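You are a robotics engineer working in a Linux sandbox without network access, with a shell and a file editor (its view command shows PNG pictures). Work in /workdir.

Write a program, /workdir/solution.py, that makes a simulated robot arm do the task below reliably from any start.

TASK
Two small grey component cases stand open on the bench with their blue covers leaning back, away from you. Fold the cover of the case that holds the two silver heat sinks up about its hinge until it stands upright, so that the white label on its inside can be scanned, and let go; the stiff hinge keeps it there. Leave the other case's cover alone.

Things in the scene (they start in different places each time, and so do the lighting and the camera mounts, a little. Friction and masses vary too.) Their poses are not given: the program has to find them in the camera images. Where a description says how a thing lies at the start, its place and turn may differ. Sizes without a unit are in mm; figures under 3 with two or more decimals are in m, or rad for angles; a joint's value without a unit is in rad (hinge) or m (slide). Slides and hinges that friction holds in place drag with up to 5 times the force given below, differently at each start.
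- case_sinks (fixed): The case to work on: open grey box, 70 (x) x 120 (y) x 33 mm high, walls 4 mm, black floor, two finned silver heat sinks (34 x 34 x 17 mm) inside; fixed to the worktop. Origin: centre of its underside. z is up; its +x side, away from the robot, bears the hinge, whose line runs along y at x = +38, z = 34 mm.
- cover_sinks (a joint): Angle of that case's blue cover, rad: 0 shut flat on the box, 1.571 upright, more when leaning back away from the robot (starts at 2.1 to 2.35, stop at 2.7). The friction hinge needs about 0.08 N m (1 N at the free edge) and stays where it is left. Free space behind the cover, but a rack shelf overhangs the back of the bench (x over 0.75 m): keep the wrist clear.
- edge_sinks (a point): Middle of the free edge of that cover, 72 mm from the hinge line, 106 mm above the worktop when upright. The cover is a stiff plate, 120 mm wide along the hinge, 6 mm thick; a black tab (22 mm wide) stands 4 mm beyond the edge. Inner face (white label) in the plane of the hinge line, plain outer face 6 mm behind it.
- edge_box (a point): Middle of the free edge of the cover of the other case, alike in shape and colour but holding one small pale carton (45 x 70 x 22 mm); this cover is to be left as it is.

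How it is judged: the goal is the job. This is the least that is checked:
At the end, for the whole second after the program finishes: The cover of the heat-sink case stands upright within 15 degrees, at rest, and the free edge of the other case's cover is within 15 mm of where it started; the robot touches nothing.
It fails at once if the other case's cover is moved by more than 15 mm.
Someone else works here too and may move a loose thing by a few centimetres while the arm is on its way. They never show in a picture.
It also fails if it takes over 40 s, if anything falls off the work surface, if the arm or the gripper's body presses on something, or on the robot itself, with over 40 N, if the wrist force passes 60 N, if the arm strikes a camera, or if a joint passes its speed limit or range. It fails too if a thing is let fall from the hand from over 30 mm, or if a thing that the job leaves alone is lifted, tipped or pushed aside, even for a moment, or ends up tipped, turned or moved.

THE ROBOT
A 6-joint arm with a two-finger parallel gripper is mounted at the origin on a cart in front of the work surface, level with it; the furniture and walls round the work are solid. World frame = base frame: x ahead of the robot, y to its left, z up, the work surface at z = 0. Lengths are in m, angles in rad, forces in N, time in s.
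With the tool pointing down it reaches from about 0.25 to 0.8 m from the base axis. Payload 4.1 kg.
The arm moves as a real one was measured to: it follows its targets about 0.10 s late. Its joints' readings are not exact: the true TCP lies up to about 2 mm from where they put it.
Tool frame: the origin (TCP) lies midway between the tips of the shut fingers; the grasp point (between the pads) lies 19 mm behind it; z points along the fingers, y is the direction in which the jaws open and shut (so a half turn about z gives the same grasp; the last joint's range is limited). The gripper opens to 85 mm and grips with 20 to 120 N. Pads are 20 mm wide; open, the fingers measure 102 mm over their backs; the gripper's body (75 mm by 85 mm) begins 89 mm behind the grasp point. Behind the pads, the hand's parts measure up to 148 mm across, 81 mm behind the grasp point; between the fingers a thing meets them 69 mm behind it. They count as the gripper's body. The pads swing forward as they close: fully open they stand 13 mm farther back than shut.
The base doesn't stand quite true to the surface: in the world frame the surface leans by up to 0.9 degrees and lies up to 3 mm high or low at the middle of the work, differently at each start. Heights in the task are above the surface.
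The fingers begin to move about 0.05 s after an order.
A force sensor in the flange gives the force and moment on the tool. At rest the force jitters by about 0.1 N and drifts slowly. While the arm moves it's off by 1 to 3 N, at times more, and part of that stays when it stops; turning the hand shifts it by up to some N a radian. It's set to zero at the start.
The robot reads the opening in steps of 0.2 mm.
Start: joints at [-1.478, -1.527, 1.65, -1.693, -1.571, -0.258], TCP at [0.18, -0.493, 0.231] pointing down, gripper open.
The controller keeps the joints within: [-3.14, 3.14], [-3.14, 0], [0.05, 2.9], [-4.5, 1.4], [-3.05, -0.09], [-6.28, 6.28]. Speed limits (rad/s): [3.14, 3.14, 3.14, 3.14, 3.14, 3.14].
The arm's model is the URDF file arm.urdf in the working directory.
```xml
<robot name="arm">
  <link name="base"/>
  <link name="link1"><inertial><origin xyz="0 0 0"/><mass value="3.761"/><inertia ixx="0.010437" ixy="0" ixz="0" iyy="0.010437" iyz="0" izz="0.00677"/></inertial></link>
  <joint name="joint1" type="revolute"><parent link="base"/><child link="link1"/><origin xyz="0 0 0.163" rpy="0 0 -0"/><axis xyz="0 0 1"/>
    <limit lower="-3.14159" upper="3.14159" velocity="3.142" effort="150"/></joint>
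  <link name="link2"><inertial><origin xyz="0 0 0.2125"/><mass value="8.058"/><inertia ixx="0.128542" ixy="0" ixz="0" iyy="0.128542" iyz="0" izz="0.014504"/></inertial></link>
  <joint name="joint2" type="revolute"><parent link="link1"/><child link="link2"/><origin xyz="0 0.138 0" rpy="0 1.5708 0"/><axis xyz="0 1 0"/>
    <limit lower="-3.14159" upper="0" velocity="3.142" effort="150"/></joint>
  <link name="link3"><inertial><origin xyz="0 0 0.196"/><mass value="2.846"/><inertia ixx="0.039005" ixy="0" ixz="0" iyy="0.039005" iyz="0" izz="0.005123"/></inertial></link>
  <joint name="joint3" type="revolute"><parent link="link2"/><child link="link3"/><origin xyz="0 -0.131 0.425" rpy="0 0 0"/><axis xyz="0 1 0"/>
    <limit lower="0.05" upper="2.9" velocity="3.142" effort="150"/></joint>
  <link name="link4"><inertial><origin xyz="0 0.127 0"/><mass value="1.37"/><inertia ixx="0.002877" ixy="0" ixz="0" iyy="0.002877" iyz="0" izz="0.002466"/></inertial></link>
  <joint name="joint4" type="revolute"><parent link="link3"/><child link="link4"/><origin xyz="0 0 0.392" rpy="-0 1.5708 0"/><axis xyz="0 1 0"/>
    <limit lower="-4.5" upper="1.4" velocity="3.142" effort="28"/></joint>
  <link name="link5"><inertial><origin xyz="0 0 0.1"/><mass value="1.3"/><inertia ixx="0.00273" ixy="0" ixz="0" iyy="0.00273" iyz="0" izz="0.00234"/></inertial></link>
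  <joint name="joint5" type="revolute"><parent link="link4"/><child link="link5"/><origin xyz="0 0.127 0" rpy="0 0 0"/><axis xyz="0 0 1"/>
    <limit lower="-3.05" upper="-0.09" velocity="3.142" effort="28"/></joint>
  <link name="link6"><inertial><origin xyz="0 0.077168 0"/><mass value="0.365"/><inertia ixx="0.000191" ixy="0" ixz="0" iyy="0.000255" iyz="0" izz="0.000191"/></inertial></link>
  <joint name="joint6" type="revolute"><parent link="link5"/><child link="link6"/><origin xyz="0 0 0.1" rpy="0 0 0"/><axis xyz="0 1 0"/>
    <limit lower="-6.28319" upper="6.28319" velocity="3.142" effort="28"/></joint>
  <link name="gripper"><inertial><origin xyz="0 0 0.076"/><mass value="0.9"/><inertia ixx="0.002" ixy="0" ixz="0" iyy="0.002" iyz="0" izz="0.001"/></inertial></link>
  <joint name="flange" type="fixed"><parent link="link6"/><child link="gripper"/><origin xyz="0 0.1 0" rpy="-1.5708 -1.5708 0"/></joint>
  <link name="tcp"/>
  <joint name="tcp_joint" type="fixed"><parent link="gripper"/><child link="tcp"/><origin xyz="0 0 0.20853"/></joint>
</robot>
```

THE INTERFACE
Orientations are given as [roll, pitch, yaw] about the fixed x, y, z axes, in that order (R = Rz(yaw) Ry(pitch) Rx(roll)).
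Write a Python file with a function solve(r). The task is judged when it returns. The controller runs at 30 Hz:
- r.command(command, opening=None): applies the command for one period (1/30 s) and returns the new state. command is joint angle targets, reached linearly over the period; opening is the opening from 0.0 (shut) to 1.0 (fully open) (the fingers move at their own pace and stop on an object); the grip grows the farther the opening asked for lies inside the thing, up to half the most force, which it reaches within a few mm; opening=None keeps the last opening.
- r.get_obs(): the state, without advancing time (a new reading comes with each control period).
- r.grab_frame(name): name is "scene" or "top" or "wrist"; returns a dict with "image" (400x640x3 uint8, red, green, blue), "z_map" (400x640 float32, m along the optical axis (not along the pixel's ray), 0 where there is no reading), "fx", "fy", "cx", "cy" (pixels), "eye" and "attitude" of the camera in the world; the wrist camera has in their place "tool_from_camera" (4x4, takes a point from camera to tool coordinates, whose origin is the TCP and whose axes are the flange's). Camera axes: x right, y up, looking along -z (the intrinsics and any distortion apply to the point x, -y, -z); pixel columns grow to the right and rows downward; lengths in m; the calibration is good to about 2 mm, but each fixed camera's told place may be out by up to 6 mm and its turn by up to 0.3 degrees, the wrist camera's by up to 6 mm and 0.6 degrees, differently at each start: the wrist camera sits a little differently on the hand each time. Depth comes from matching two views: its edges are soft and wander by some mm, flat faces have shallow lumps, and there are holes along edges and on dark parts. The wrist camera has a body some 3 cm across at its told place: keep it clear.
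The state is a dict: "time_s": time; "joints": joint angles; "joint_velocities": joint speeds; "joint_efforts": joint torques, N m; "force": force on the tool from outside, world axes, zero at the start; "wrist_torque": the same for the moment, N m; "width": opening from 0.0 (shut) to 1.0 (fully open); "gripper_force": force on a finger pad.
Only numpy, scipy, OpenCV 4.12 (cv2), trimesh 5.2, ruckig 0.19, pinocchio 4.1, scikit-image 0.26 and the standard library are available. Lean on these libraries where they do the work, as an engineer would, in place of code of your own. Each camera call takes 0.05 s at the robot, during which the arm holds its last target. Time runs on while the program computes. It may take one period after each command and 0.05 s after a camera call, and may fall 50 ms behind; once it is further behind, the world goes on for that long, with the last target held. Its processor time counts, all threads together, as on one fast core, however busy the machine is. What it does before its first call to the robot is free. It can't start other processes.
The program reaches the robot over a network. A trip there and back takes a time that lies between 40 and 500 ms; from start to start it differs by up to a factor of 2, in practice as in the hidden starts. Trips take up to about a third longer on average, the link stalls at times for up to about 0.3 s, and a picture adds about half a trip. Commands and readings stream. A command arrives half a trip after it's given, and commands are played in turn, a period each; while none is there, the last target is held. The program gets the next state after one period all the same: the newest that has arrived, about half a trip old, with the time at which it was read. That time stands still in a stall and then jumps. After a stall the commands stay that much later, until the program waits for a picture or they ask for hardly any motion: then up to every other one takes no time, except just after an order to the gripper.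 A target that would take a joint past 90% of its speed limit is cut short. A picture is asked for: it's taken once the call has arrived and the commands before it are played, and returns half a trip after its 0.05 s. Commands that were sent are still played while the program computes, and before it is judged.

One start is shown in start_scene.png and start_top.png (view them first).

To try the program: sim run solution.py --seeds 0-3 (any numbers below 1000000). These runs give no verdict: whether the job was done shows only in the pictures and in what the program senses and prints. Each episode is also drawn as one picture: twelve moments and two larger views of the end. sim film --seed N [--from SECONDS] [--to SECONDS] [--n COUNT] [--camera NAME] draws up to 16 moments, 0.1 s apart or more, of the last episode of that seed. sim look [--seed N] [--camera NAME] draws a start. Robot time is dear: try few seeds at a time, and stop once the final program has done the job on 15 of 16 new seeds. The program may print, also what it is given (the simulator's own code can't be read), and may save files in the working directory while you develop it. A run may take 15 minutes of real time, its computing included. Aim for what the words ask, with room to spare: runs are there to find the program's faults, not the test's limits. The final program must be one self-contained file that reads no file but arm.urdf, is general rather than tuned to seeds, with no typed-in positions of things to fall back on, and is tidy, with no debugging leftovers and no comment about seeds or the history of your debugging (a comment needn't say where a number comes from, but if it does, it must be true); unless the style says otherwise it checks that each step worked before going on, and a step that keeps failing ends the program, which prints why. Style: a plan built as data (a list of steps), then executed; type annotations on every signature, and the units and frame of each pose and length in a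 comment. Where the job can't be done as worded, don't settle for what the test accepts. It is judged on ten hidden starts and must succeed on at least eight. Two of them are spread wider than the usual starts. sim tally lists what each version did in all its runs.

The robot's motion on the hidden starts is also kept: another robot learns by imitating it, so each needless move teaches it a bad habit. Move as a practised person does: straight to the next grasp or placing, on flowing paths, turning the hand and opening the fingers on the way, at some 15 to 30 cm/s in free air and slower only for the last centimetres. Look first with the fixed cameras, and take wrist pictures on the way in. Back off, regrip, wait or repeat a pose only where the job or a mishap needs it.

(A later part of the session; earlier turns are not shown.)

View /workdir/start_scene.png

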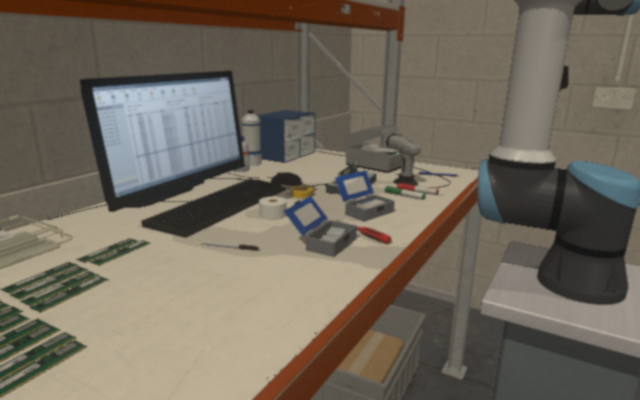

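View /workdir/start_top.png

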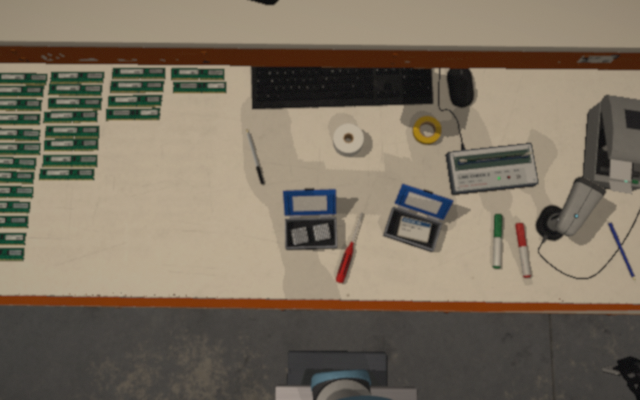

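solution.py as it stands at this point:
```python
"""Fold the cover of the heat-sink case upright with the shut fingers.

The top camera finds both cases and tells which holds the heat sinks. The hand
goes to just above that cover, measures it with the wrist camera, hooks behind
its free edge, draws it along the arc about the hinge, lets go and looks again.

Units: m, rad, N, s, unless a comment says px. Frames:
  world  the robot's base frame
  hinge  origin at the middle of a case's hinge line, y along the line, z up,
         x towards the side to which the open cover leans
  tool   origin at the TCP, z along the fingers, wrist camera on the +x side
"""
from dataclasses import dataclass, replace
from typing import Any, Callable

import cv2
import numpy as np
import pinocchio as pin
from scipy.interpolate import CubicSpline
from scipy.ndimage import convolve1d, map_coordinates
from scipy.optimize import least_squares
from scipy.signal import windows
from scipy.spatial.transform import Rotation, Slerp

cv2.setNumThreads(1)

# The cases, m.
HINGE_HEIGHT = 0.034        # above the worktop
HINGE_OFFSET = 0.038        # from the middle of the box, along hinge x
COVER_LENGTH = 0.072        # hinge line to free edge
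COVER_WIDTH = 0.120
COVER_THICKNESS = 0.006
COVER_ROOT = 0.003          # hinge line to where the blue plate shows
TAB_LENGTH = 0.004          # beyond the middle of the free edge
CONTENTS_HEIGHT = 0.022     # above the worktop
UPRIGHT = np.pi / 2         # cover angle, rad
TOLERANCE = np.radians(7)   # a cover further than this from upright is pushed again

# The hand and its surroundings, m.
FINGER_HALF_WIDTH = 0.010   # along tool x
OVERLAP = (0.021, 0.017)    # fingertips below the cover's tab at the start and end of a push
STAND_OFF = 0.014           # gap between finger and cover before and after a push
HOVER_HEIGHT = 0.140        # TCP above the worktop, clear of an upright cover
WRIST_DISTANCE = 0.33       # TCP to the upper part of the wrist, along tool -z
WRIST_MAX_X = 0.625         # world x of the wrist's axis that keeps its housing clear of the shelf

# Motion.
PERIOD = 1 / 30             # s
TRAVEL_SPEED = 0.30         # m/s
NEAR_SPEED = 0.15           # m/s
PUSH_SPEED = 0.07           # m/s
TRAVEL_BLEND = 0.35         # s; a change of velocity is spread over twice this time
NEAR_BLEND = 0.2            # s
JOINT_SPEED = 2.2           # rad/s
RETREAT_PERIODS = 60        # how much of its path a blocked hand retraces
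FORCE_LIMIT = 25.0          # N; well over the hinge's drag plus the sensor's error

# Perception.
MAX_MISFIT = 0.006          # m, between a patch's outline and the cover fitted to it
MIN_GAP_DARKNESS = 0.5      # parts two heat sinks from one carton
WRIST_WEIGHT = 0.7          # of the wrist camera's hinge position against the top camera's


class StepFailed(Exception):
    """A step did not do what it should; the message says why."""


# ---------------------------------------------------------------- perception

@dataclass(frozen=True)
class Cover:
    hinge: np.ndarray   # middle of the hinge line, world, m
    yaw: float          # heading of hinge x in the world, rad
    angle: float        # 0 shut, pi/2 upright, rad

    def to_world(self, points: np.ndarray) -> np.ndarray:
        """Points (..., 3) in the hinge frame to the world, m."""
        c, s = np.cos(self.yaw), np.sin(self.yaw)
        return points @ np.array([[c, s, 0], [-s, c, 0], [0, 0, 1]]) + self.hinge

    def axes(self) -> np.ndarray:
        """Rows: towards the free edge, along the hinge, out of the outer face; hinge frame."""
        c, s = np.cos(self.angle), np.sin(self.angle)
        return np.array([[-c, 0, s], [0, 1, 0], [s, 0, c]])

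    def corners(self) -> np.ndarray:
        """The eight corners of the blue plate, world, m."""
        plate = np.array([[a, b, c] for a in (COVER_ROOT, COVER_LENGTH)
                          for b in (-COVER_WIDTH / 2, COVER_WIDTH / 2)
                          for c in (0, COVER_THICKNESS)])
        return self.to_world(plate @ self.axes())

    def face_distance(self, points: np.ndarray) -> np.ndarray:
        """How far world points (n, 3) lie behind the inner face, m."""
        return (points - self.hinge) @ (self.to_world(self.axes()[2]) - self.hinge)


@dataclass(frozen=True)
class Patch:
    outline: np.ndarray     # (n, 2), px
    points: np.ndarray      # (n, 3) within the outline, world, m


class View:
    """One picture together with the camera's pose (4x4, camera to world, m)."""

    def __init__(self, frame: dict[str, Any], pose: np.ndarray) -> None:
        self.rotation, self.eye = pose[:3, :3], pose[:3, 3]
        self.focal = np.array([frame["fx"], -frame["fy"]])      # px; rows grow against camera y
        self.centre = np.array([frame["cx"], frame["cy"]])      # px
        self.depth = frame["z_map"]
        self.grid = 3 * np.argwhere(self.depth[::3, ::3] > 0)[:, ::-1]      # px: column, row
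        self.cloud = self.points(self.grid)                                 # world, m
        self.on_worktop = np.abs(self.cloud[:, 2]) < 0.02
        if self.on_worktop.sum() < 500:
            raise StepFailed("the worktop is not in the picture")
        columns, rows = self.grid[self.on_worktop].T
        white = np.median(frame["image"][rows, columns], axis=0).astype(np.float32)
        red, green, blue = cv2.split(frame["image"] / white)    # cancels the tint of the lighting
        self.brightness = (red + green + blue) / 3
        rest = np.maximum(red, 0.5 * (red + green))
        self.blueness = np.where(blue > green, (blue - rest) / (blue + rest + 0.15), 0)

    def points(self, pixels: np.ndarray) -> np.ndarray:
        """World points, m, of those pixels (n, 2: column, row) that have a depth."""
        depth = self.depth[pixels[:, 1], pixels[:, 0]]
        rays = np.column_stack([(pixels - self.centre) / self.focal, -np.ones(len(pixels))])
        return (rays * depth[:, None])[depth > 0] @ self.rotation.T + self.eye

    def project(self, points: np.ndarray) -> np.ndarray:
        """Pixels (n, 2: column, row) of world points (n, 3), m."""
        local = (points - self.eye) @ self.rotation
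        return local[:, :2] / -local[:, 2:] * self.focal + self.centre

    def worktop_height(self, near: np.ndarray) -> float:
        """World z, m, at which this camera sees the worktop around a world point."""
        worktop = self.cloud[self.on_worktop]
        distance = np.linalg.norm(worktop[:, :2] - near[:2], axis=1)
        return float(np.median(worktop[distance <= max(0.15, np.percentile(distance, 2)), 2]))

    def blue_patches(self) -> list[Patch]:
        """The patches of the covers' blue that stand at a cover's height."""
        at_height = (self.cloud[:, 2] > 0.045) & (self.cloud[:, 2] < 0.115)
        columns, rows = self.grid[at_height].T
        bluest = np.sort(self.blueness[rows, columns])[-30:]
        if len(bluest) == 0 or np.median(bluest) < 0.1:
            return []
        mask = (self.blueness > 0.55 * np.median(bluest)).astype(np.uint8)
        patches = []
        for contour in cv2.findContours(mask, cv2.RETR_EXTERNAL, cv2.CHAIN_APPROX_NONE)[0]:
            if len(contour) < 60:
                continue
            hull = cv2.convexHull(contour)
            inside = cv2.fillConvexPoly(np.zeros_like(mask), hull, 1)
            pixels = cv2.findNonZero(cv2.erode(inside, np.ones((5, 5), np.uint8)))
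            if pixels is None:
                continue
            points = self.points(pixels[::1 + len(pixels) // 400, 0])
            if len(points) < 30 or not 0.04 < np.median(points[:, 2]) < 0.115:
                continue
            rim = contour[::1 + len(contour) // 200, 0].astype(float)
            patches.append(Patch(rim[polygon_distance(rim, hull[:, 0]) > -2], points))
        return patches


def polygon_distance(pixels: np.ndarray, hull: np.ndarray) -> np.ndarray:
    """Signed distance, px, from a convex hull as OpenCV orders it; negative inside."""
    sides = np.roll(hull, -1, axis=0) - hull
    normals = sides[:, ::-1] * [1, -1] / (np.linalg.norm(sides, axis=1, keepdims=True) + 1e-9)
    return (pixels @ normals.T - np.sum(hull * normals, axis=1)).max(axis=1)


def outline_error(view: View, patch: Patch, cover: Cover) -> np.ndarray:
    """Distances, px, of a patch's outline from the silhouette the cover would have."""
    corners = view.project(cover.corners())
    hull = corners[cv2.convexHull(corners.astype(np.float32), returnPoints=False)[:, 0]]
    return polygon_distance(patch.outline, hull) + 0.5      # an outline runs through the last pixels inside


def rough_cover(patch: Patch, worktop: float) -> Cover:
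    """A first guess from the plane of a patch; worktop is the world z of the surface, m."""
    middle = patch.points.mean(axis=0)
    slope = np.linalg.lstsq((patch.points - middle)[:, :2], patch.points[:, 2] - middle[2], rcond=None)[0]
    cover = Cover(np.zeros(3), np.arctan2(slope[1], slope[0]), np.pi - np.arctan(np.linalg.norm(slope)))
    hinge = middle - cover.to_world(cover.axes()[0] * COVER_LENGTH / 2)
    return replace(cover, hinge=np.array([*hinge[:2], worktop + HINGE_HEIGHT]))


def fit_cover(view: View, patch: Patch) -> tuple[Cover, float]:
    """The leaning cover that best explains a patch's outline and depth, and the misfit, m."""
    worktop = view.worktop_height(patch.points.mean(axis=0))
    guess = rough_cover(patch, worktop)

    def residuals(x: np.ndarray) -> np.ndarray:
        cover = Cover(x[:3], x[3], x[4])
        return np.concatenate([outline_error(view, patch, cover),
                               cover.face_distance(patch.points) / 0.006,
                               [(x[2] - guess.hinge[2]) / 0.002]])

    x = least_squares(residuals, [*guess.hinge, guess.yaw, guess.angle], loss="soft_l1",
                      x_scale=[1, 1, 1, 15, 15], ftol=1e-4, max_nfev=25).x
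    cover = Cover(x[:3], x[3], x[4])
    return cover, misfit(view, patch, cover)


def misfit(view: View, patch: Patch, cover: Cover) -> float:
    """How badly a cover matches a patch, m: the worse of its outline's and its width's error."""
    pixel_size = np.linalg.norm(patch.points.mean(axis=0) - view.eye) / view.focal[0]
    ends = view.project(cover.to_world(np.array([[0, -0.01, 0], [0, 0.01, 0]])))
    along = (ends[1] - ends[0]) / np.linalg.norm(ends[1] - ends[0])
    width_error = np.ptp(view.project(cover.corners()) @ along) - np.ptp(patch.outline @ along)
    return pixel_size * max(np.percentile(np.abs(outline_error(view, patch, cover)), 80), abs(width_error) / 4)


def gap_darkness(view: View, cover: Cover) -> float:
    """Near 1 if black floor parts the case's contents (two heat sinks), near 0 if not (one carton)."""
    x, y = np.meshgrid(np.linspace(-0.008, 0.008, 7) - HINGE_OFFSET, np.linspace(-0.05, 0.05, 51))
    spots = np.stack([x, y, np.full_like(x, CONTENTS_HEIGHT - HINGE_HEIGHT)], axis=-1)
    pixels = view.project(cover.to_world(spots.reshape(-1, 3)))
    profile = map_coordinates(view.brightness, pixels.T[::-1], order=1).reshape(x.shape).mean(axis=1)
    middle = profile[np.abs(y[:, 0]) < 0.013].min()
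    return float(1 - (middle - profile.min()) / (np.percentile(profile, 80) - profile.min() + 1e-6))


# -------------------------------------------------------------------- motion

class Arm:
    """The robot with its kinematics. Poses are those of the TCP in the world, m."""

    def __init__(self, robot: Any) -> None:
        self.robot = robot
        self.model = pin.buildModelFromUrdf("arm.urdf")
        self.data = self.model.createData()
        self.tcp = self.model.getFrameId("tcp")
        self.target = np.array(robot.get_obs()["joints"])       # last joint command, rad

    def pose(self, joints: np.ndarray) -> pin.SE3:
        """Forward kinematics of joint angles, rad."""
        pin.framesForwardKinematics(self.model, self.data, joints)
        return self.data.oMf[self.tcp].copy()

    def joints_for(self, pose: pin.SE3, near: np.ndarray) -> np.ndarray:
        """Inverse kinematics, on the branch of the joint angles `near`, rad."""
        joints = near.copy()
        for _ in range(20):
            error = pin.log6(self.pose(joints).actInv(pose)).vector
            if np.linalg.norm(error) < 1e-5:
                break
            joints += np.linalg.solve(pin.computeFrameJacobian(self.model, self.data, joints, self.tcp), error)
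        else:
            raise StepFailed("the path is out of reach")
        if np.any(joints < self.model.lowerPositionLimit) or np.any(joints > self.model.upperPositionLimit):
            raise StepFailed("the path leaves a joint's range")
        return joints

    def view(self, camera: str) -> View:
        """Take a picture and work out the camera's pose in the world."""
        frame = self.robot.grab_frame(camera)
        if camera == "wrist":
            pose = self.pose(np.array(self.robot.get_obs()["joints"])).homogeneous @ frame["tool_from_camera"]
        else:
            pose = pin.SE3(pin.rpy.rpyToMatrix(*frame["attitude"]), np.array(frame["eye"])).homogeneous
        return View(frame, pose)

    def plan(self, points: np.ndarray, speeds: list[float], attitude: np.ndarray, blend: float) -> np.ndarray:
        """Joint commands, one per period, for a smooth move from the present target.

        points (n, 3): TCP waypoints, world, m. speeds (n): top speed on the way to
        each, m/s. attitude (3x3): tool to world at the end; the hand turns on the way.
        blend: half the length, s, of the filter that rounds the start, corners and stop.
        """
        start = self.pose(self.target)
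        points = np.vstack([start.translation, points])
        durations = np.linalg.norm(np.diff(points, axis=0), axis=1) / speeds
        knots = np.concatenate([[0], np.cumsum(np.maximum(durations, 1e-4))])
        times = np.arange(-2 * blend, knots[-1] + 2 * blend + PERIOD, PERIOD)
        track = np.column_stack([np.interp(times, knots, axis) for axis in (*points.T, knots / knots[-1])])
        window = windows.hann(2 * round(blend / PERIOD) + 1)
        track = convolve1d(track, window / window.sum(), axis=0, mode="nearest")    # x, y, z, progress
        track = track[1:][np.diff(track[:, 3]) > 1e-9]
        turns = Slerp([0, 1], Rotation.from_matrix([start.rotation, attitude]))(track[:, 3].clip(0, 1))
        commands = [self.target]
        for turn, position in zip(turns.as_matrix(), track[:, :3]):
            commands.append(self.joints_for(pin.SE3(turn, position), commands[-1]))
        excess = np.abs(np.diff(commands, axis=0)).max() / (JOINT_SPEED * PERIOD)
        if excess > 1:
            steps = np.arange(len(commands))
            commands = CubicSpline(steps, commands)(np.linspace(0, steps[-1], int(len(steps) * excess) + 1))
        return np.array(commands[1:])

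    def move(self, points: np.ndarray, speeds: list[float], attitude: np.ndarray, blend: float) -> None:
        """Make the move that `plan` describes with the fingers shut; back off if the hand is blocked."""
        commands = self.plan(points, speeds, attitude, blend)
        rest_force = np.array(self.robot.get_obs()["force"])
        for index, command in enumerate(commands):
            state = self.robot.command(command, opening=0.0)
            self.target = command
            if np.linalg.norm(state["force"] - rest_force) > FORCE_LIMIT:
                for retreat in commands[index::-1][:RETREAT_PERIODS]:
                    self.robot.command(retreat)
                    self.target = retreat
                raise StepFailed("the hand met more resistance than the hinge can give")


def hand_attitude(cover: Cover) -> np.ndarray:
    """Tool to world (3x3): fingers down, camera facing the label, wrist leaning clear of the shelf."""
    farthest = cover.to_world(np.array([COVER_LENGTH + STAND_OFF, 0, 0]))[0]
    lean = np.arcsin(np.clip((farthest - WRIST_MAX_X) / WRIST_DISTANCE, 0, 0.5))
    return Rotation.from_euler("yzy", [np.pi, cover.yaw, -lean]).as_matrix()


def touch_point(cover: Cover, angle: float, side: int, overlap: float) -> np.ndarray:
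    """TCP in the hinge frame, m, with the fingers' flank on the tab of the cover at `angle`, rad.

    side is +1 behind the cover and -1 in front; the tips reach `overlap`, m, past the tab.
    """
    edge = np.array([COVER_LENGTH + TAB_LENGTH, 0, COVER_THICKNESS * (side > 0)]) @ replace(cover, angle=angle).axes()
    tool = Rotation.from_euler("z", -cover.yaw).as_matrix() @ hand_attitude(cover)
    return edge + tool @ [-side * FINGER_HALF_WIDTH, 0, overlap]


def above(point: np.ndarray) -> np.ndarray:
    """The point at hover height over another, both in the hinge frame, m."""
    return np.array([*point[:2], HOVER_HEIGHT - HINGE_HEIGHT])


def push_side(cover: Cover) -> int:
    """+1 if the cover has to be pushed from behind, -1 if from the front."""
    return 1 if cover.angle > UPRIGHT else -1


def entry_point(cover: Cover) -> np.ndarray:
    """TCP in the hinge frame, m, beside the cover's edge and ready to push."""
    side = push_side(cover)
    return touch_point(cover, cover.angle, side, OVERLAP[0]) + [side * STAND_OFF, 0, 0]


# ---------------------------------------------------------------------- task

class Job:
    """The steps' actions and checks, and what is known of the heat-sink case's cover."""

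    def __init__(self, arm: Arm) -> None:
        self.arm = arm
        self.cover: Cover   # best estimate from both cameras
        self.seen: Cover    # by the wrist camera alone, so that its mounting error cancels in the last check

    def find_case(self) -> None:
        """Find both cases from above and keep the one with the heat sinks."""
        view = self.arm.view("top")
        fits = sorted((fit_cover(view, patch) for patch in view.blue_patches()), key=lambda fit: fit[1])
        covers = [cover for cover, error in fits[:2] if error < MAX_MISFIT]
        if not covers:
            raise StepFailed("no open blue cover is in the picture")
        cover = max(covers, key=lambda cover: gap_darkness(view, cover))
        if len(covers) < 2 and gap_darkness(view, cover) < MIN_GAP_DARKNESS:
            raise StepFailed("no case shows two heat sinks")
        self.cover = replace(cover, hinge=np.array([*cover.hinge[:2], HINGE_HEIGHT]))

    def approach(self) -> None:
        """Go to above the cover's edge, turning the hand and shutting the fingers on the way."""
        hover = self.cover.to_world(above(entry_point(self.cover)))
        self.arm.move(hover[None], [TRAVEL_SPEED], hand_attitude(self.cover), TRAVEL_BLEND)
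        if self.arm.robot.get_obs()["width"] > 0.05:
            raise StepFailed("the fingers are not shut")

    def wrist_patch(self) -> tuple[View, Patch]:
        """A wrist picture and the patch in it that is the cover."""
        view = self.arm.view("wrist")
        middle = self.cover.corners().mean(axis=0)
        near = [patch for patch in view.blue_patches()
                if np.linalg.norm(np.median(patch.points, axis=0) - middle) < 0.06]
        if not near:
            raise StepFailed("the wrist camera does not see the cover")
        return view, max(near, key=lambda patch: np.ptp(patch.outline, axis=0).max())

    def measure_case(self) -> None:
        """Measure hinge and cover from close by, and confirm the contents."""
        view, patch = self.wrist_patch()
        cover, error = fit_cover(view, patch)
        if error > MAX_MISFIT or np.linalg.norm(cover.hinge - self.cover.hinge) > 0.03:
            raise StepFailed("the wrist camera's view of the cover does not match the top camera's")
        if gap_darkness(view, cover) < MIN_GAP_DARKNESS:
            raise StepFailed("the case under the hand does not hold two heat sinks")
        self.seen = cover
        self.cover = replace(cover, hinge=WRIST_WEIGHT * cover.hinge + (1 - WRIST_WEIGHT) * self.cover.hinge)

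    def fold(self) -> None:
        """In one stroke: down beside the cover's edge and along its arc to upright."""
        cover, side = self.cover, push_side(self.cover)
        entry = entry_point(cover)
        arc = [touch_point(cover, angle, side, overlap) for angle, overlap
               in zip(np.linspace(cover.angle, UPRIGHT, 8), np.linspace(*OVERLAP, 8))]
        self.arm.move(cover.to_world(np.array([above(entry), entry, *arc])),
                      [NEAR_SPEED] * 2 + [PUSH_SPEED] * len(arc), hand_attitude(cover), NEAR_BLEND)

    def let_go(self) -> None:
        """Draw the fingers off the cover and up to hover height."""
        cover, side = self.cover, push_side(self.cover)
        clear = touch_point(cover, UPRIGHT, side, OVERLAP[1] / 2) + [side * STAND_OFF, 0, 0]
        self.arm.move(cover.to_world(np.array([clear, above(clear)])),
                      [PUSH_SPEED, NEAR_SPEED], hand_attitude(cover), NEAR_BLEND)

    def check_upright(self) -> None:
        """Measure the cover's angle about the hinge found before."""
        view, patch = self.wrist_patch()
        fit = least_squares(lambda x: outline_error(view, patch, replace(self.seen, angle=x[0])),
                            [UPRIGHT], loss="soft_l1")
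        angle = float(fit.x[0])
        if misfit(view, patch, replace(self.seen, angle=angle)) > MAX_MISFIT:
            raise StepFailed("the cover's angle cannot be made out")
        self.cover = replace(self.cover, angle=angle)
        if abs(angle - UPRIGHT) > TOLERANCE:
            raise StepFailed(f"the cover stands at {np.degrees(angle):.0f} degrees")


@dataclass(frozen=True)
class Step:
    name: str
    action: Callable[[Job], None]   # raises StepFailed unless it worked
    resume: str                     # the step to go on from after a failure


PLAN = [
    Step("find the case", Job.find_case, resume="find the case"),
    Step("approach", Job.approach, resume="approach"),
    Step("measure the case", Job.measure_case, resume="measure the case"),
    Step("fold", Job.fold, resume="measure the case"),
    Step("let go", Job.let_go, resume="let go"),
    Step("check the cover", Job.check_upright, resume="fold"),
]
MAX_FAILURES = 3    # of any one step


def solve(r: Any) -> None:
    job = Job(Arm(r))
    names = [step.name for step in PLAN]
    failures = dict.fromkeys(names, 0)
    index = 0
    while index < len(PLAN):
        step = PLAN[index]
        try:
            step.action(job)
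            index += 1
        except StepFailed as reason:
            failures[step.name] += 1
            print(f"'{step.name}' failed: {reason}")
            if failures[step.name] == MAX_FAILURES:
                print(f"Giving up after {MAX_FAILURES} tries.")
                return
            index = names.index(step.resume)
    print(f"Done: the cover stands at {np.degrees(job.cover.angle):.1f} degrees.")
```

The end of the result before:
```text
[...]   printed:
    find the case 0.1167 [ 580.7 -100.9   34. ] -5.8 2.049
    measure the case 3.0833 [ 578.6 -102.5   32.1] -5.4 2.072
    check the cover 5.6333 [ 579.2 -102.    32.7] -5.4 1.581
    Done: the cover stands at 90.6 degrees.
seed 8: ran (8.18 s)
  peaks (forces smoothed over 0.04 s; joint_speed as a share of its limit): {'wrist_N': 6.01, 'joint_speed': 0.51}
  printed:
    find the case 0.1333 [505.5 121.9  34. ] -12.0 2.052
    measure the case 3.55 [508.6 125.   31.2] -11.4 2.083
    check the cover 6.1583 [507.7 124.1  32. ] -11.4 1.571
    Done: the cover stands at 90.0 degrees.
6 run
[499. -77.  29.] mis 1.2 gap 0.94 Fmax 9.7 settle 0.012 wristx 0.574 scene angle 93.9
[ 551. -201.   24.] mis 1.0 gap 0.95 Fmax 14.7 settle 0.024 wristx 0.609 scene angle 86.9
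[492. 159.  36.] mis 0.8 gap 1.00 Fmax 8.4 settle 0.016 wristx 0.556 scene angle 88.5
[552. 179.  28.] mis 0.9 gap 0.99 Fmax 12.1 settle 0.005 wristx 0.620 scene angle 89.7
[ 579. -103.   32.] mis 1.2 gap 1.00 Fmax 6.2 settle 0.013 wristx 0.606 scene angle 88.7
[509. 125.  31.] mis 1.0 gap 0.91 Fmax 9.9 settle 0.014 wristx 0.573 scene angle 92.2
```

```bash
cd /workdir; cat > u.py <<'E'
from solution import *
import pickle,glob,sys
class F:
    def get_obs(s): return {'joints':np.zeros(6)}
A=Arm(F())
for fn in sorted(glob.glob('data/r*.pkl'))[-int(sys.argv[1]):]:
    log,fr=pickle.load(open(fn,'rb'))
    P=np.array([A.pose(o['joints']).translation for c,o in log]);Fo=np.array([o['force'] for c,o in log]);T=[o['time_s'] for c,o in log]
    n=np.linalg.norm(Fo,axis=1);k=n.argmax()
    f,o=fr[1][1:];v=View(f,A.pose(o['joints']).homogeneous@f['tool_from_camera']);print('table',v.worktop_height(P[-1]).round(4),n.max())
    if n.max()>float(sys.argv[2]):
        for i in range(k-24,min(len(log),k+24),2): print(round(T[i],2),(P[i]*1000).round(1),Fo[i].round(1),round(log[i][1]['gripper_force'],1))
E
python3 u.py 6 11; sim film --seed 5 --from 3.4 --to 5.4 --n 12 --camera wrist
```

```text
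picture: /workdir/pics/part_0_5.png
Traceback (most recent call last):
  File "/workdir/u.py", line 10, in <module>
    f,o=fr[1][1:];v=View(f,A.pose(o['joints']).homogeneous@f['tool_from_camera']);print('table',v.worktop_height(P[-1]).round(4),n.max())
                                                                                                ^^^^^^^^^^^^^^^^^^^^^^^^^^^^^
AttributeError: 'float' object has no attribute 'round'
```

```bash
cd /workdir; sed -i 's/v.worktop_height(P\[-1\]).round(4)/round(v.worktop_height(P[-1]),4)/' u.py; python3 u.py 6 11
```

View /workdir/pics/part_0_5.png

```text
table 0.0014 9.713297322964909
table -0.0061 14.660958138082231
3.12 [ 614.  -230.6  135.5] [ 2.3 -3.3  1.2] 0.0
3.2 [ 614.5 -230.3  129.2] [ 3.  -3.3  1.9] 0.0
3.27 [ 614.8 -230.1  120.7] [ 1.8 -2.4  1.4] 0.0
3.33 [ 614.9 -229.9  111.1] [ 2.  -3.1  1.3] 0.0
3.39 [ 614.8 -229.9  102.3] [ 2.6 -3.2  0.5] 0.0
3.47 [ 614.7 -229.8   91.1] [ 1.6 -3.1 -0.4] 0.0
3.52 [ 614.5 -229.7   84.2] [ 2.7 -2.6 -0. ] 0.0
3.6 [ 613.  -229.1   74.6] [ 2.3 -2.4 -0.7] 0.0
3.66 [ 611.  -228.1   70.4] [ 2.7 -2.8 -1.1] 0.0
3.68 [ 609.8 -227.6   69.3] [ 3.1 -2.7 -0.4] 0.0
3.8 [ 604.  -225.    68.6] [ 9.3 -6.2  0.4] 3.9
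3.87 [ 602.5 -224.4   69.7] [11.2 -6.4  1.5] 4.3
3.93 [ 600.2 -223.5   71.3] [12.1 -7.1  4.4] 5.0
4.0 [ 597.  -222.1   73.6] [12.2 -6.1  4.1] 4.7
4.07 [ 593.4 -220.5   76. ] [10.6 -5.7  3.8] 4.1
4.13 [ 589.5 -218.7   78.1] [ 9.  -5.1  1.7] 3.6
4.19 [ 586.1 -217.2   79.8] [ 8.3 -5.3  1. ] 3.1
4.27 [ 581.5 -215.2   81.6] [ 7.8 -4.7 -1.6] 2.6
4.33 [ 577.3 -213.4   83. ] [ 7.2 -4.6 -3.4] 2.4
4.41 [ 572.8 -211.4   84.2] [ 7.5 -4.5 -4.3] 2.4
4.47 [ 570.  -210.2   85. ] [ 6.7 -4.  -4.7] 2.5
4.53 [ 568.1 -209.3   85.6] [ 7.  -5.2 -4.8] 2.6
4.6 [ 566.9 -208.7   86. ] [ 8.4 -5.7 -5.9] 3.1
4.67 [ 566.5 -208.6   86. ] [ 8.7 -5.3 -6.3] 3.1
table 0.006 8.362777544524155
table -0.0019 12.060859472061086
4.47 [628.8 185.9 129.4] [1.3 4.  0.7] 0.0
4.54 [629.5 186.1 119.8] [ 1.7  4.4 -0.1] 0.0
4.61 [629.7 186.2 110.1] [2.  3.7 0.5] 0.0
4.67 [629.7 186.3 101.4] [ 1.8  4.2 -0.1] 0.0
4.72 [629.8 186.2  92.6] [2.  3.6 0.3] 0.0
4.79 [629.5 186.2  82.9] [1.8 2.7 1.2] 0.0
4.84 [629.1 186.2  76.3] [2.1 4.2 0.6] 0.0
4.94 [626.2 185.9  66.8] [ 1.5  3.8 -0.6] 0.0
5.01 [622.9 185.6  64.1] [ 1.7  4.3 -0.8] 0.0
5.08 [619.  185.3  63.8] [ 1.6  4.5 -0.6] 0.0
5.13 [615.8 185.   65. ] [7.7 4.9 2. ] 3.1
5.21 [612.5 184.7  68.2] [9.4 5.3 4.3] 3.7
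5.27 [609.6 184.5  71. ] [9.4 5.1 5.6] 3.7
5.33 [606.  184.2  73.9] [8.7 5.5 5.6] 3.4
5.39 [602.7 184.   76.3] [7.1 6.  5.9] 3.2
5.45 [599.3 183.7  78.5] [6.9 6.  4.9] 2.9
5.54 [593.4 183.2  81.5] [5.2 5.3 2.6] 1.8
5.61 [589.1 182.8  83.4] [4.8 5.8 2.3] 1.4
5.67 [584.7 182.5  85.1] [4.2 5.6 2.1] 1.2
5.73 [580.8 182.1  86.3] [3.9 5.3 0.3] 0.9
5.78 [577.4 181.8  87.1] [ 3.2  5.1 -0.6] 0.8
5.87 [572.5 181.3  88.3] [ 3.2  4.  -1.5] 0.7
5.93 [569.8 181.1  88.9] [ 2.5  4.2 -1.4] 0.7
6.01 [568.3 180.9  89.3] [ 3.   4.  -1.8] 0.7
table 0.0042 6.169652859813713
table 0.0014 9.86011500110812
```

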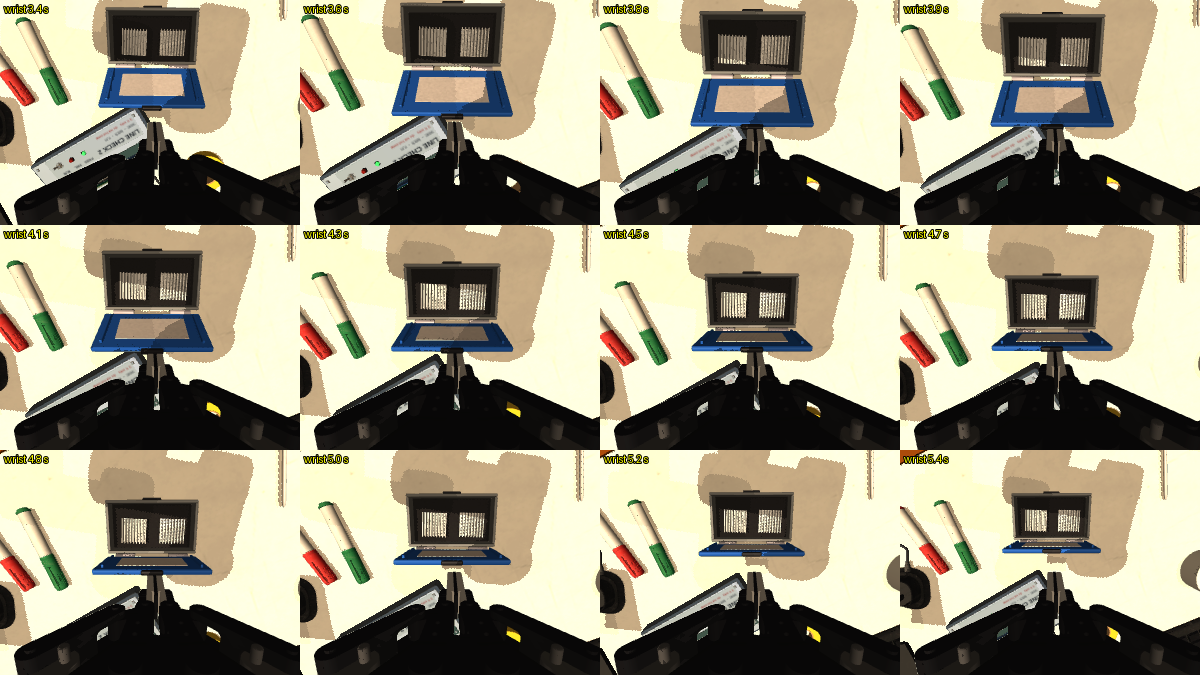

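```bash
cd /workdir; cat > w.py <<'E'
import solution as S
from solution import *
import pickle,glob,sys
class F:
    def get_obs(s): return {'joints':np.zeros(6)}
A=Arm(F());D=[]
for fn in sorted(glob.glob('data/r*.pkl')):
    log,fr=pickle.load(open(fn,'rb'))
    f,o=fr[1][1:];v=View(f,A.pose(o['joints']).homogeneous@f['tool_from_camera']);p=A.pose(o['joints']).translation
    f=fr[0][1];t=View(f,pin.SE3(pin.rpy.rpyToMatrix(*f['attitude']),np.array(f['eye'])).homogeneous)
    D.append((v,t,p))
    for w in (v,t):
        C=w.cloud;m=(C[:,0]>.62)&(C[:,0]<.76)&(C[:,1]<-.23)&(C[:,1]>-.4)&(C[:,2]<.09)
        if m.sum()>200: print('checker',w is v,np.percentile(C[m,2],[50,90,98]).round(3)-round(w.worktop_height(np.array([.65,-.25])),3))
oe=S.outline_error
for off in (0,.5,1):
  S.outline_error=lambda *a:oe(*a)+off
  R=[]
  for v,t,p in D:
    r=[]
    for w in (v,t):
        c,e=min((fit_cover(w,q) for q in w.blue_patches()),key=lambda f:np.linalg.norm(f[0].hinge[:2]-p[:2]))
        r+=[(c.hinge[2]-w.worktop_height(c.hinge))*1000,c.angle,e*1000]
    R.append(r)
  print(off,np.mean(R,0).round(3),np.std(R,0).round(3))
E
python3 w.py
```

```text
checker True [0.033 0.036 0.06 ]
checker False [0.027 0.039 0.05 ]
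checker False [0.029 0.041 0.052]
checker True [0.033 0.042 0.064]
checker False [0.027 0.04  0.049]
checker True [0.031 0.036 0.06 ]
checker False [0.025 0.037 0.048]
checker False [0.027 0.041 0.052]
checker False [0.025 0.041 0.053]
checker True [0.032 0.04  0.063]
checker False [0.028 0.039 0.05 ]
checker True [0.011 0.032 0.034]
checker False [0.027 0.042 0.054]
0 [29.51   2.152  1.034 31.623  2.129  2.05 ] [0.783 0.076 0.118 2.49  0.077 0.305]
0.5 [30.345  2.166  0.997 32.82   2.17   1.548] [0.819 0.077 0.127 2.461 0.08  0.136]
1 [31.25   2.18   1.028 34.075  2.211  1.498] [0.852 0.078 0.12  2.429 0.082 0.178]
```

```bash
cd /workdir; python3 - <<'E'
s=open('solution.py').read()
def rep(a,b):
    global s
    assert a in s,a
    s=s.replace(a,b)
rep("hull) + 0.5      # an outline runs through the last pixels inside","hull) + OUTLINE_INSET")
rep("MAX_MISFIT =","OUTLINE_INSET = 1.2         # px by which the outline of a blurred patch lies inside its true edge\nMAX_MISFIT =")
rep("OVERLAP = (0.021, 0.017)    # fingertips below the cover's tab at the start and end of a push\n",
"""# How far the fingertips reach past the tab. It shrinks along the stroke, so that
# friction on the finger lifts the cover and does not wedge it against the hinge.
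ENTRY_OVERLAP = 0.017
TOUCH_OVERLAP = 0.0135
PUSH_OVERLAP = 0.011
""")
rep("STAND_OFF = 0.014           # gap between finger and cover before and after a push\n","")
rep("HOVER_HEIGHT =","STAND_OFF = 0.014           # gap between finger and cover before and after a push\nHOVER_HEIGHT =")
i=s.index("# How far the fingertips"); j=s.index("STAND_OFF = "); p=s[i:j]; s=s[:i]+s[j:]
rep("# Motion.\n",p.replace("past the tab. It","past the tab, m. It")+"\n# Motion.\n")
rep("OVERLAP[0]","ENTRY_OVERLAP");rep("OVERLAP[1]","PUSH_OVERLAP")
rep("np.linspace(*OVERLAP, 8))]","[TOUCH_OVERLAP] + [PUSH_OVERLAP] * 7)]")
rep("FORCE_LIMIT = 25.0","FORCE_LIMIT = 30.0")
open('solution.py','w').write(s)
E
cat solution.py tail.py > dev.py; sim run dev.py --seeds 4-5 | grep -v drawn; python3 t.py 2
# fault injection: first push stops 16 mm short / goes 16 mm too far
for d in 0.016 -0.016; do cat solution.py > inj.py; cat >> inj.py <<E

_n=[0]
def _fold(job):
    _n[0]+=1
    if _n[0]==1:
        global UPRIGHT
        UPRIGHT+=$d/0.072; Job.fold(job); Job.let_go(job); UPRIGHT=np.pi/2; _n.append(1)
    else: Job.fold(job)
def _let(job):
    if _n[0]>1: Job.let_go(job)
PLAN[3]=replace(PLAN[3],action=_fold);PLAN[4]=replace(PLAN[4],action=_let)
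E
cat tail.py >> inj.py; sim run inj.py --seeds 9 | grep -v drawn; python3 t.py 1; done
```

```text
seed 4: ran (9.07 s)
  peaks (forces smoothed over 0.04 s; joint_speed as a share of its limit): {'wrist_N': 3.02, 'joint_speed': 0.44}
  printed:
    find the case 0.1917 [546.6 179.6  34. ] 4.0 2.324
    measure the case 3.8417 [551.5 179.2  29.6] 5.0 2.306
    check the cover 6.8833 [550.  179.3  30.9] 5.0 1.526
    Done: the cover stands at 87.5 degrees.
seed 5: ran (7.43 s)
  peaks (forces smoothed over 0.04 s; joint_speed as a share of its limit): {'wrist_N': 7.91, 'joint_speed': 0.61}
  printed:
    find the case 0.1167 [ 549.7 -203.7   34. ] -23.3 2.153
    measure the case 2.7917 [ 550.4 -200.5   25.1] -23.8 2.146
    check the cover 5.45 [ 550.2 -201.4   27.8] -23.8 1.505
    Done: the cover stands at 86.2 degrees.
2 run
[ 550. -200.   25.] mis 1.0 gap 0.98 Fmax 11.5 settle 0.025 wristx 0.611 scene angle 87.1
[551. 179.  30.] mis 1.0 gap 0.98 Fmax 7.4 settle 0.005 wristx 0.622 scene angle 87.9
seed 9: ran (14.05 s)
  peaks (forces smoothed over 0.04 s; joint_speed as a share of its limit): {'wrist_N': 8.05, 'joint_speed': 0.47}
  printed:
    find the case 0.1417 [542.2 -10.7  34. ] 5.6 2.27
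    measure the case 3.2333 [534.8  -7.8  33.8] 5.5 2.241
    check the cover 5.8583 [537.   -8.7  33.9] 5.5 2.241
    'check the cover' failed: the cover's angle cannot be made out
    check the cover 8.8417 [537.   -8.7  33.9] 5.5 2.241
    'check the cover' failed: the wrist camera does not see the cover
    check the cover 11.925 [537.   -8.7  33.9] 5.5 2.241
    'check the cover' failed: the wrist camera does not see the cover
    Giving up after 3 tries.
1 run
[535.  -8.  34.] mis 4.9 gap 1.00 Fmax 6.0 settle 0.010 wristx 0.617 scene angle 91.6
seed 9: ran (14.76 s)
  peaks (forces smoothed over 0.04 s; joint_speed as a share of its limit): {'wrist_N': 9.45, 'joint_speed': 0.47}
  printed:
    find the case 0.1417 [542.2 -10.7  34. ] 5.6 2.27
    measure the case 3.2333 [534.8  -7.8  33.8] 5.5 2.241
    check the cover 6.2917 [537.   -8.7  33.9] 5.5 2.241
    'check the cover' failed: the wrist camera does not see the cover
    check the cover 9.4833 [537.   -8.7  33.9] 5.5 2.241
    'check the cover' failed: the wrist camera does not see the cover
    check the cover 12.6583 [537.   -8.7  33.9] 5.5 2.241
    'check the cover' failed: the wrist camera does not see the cover
    Giving up after 3 tries.
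1 run
[535.  -8.  34.] mis 4.9 gap 1.00 Fmax 8.3 settle 0.010 wristx 0.617 scene angle 74.5
```

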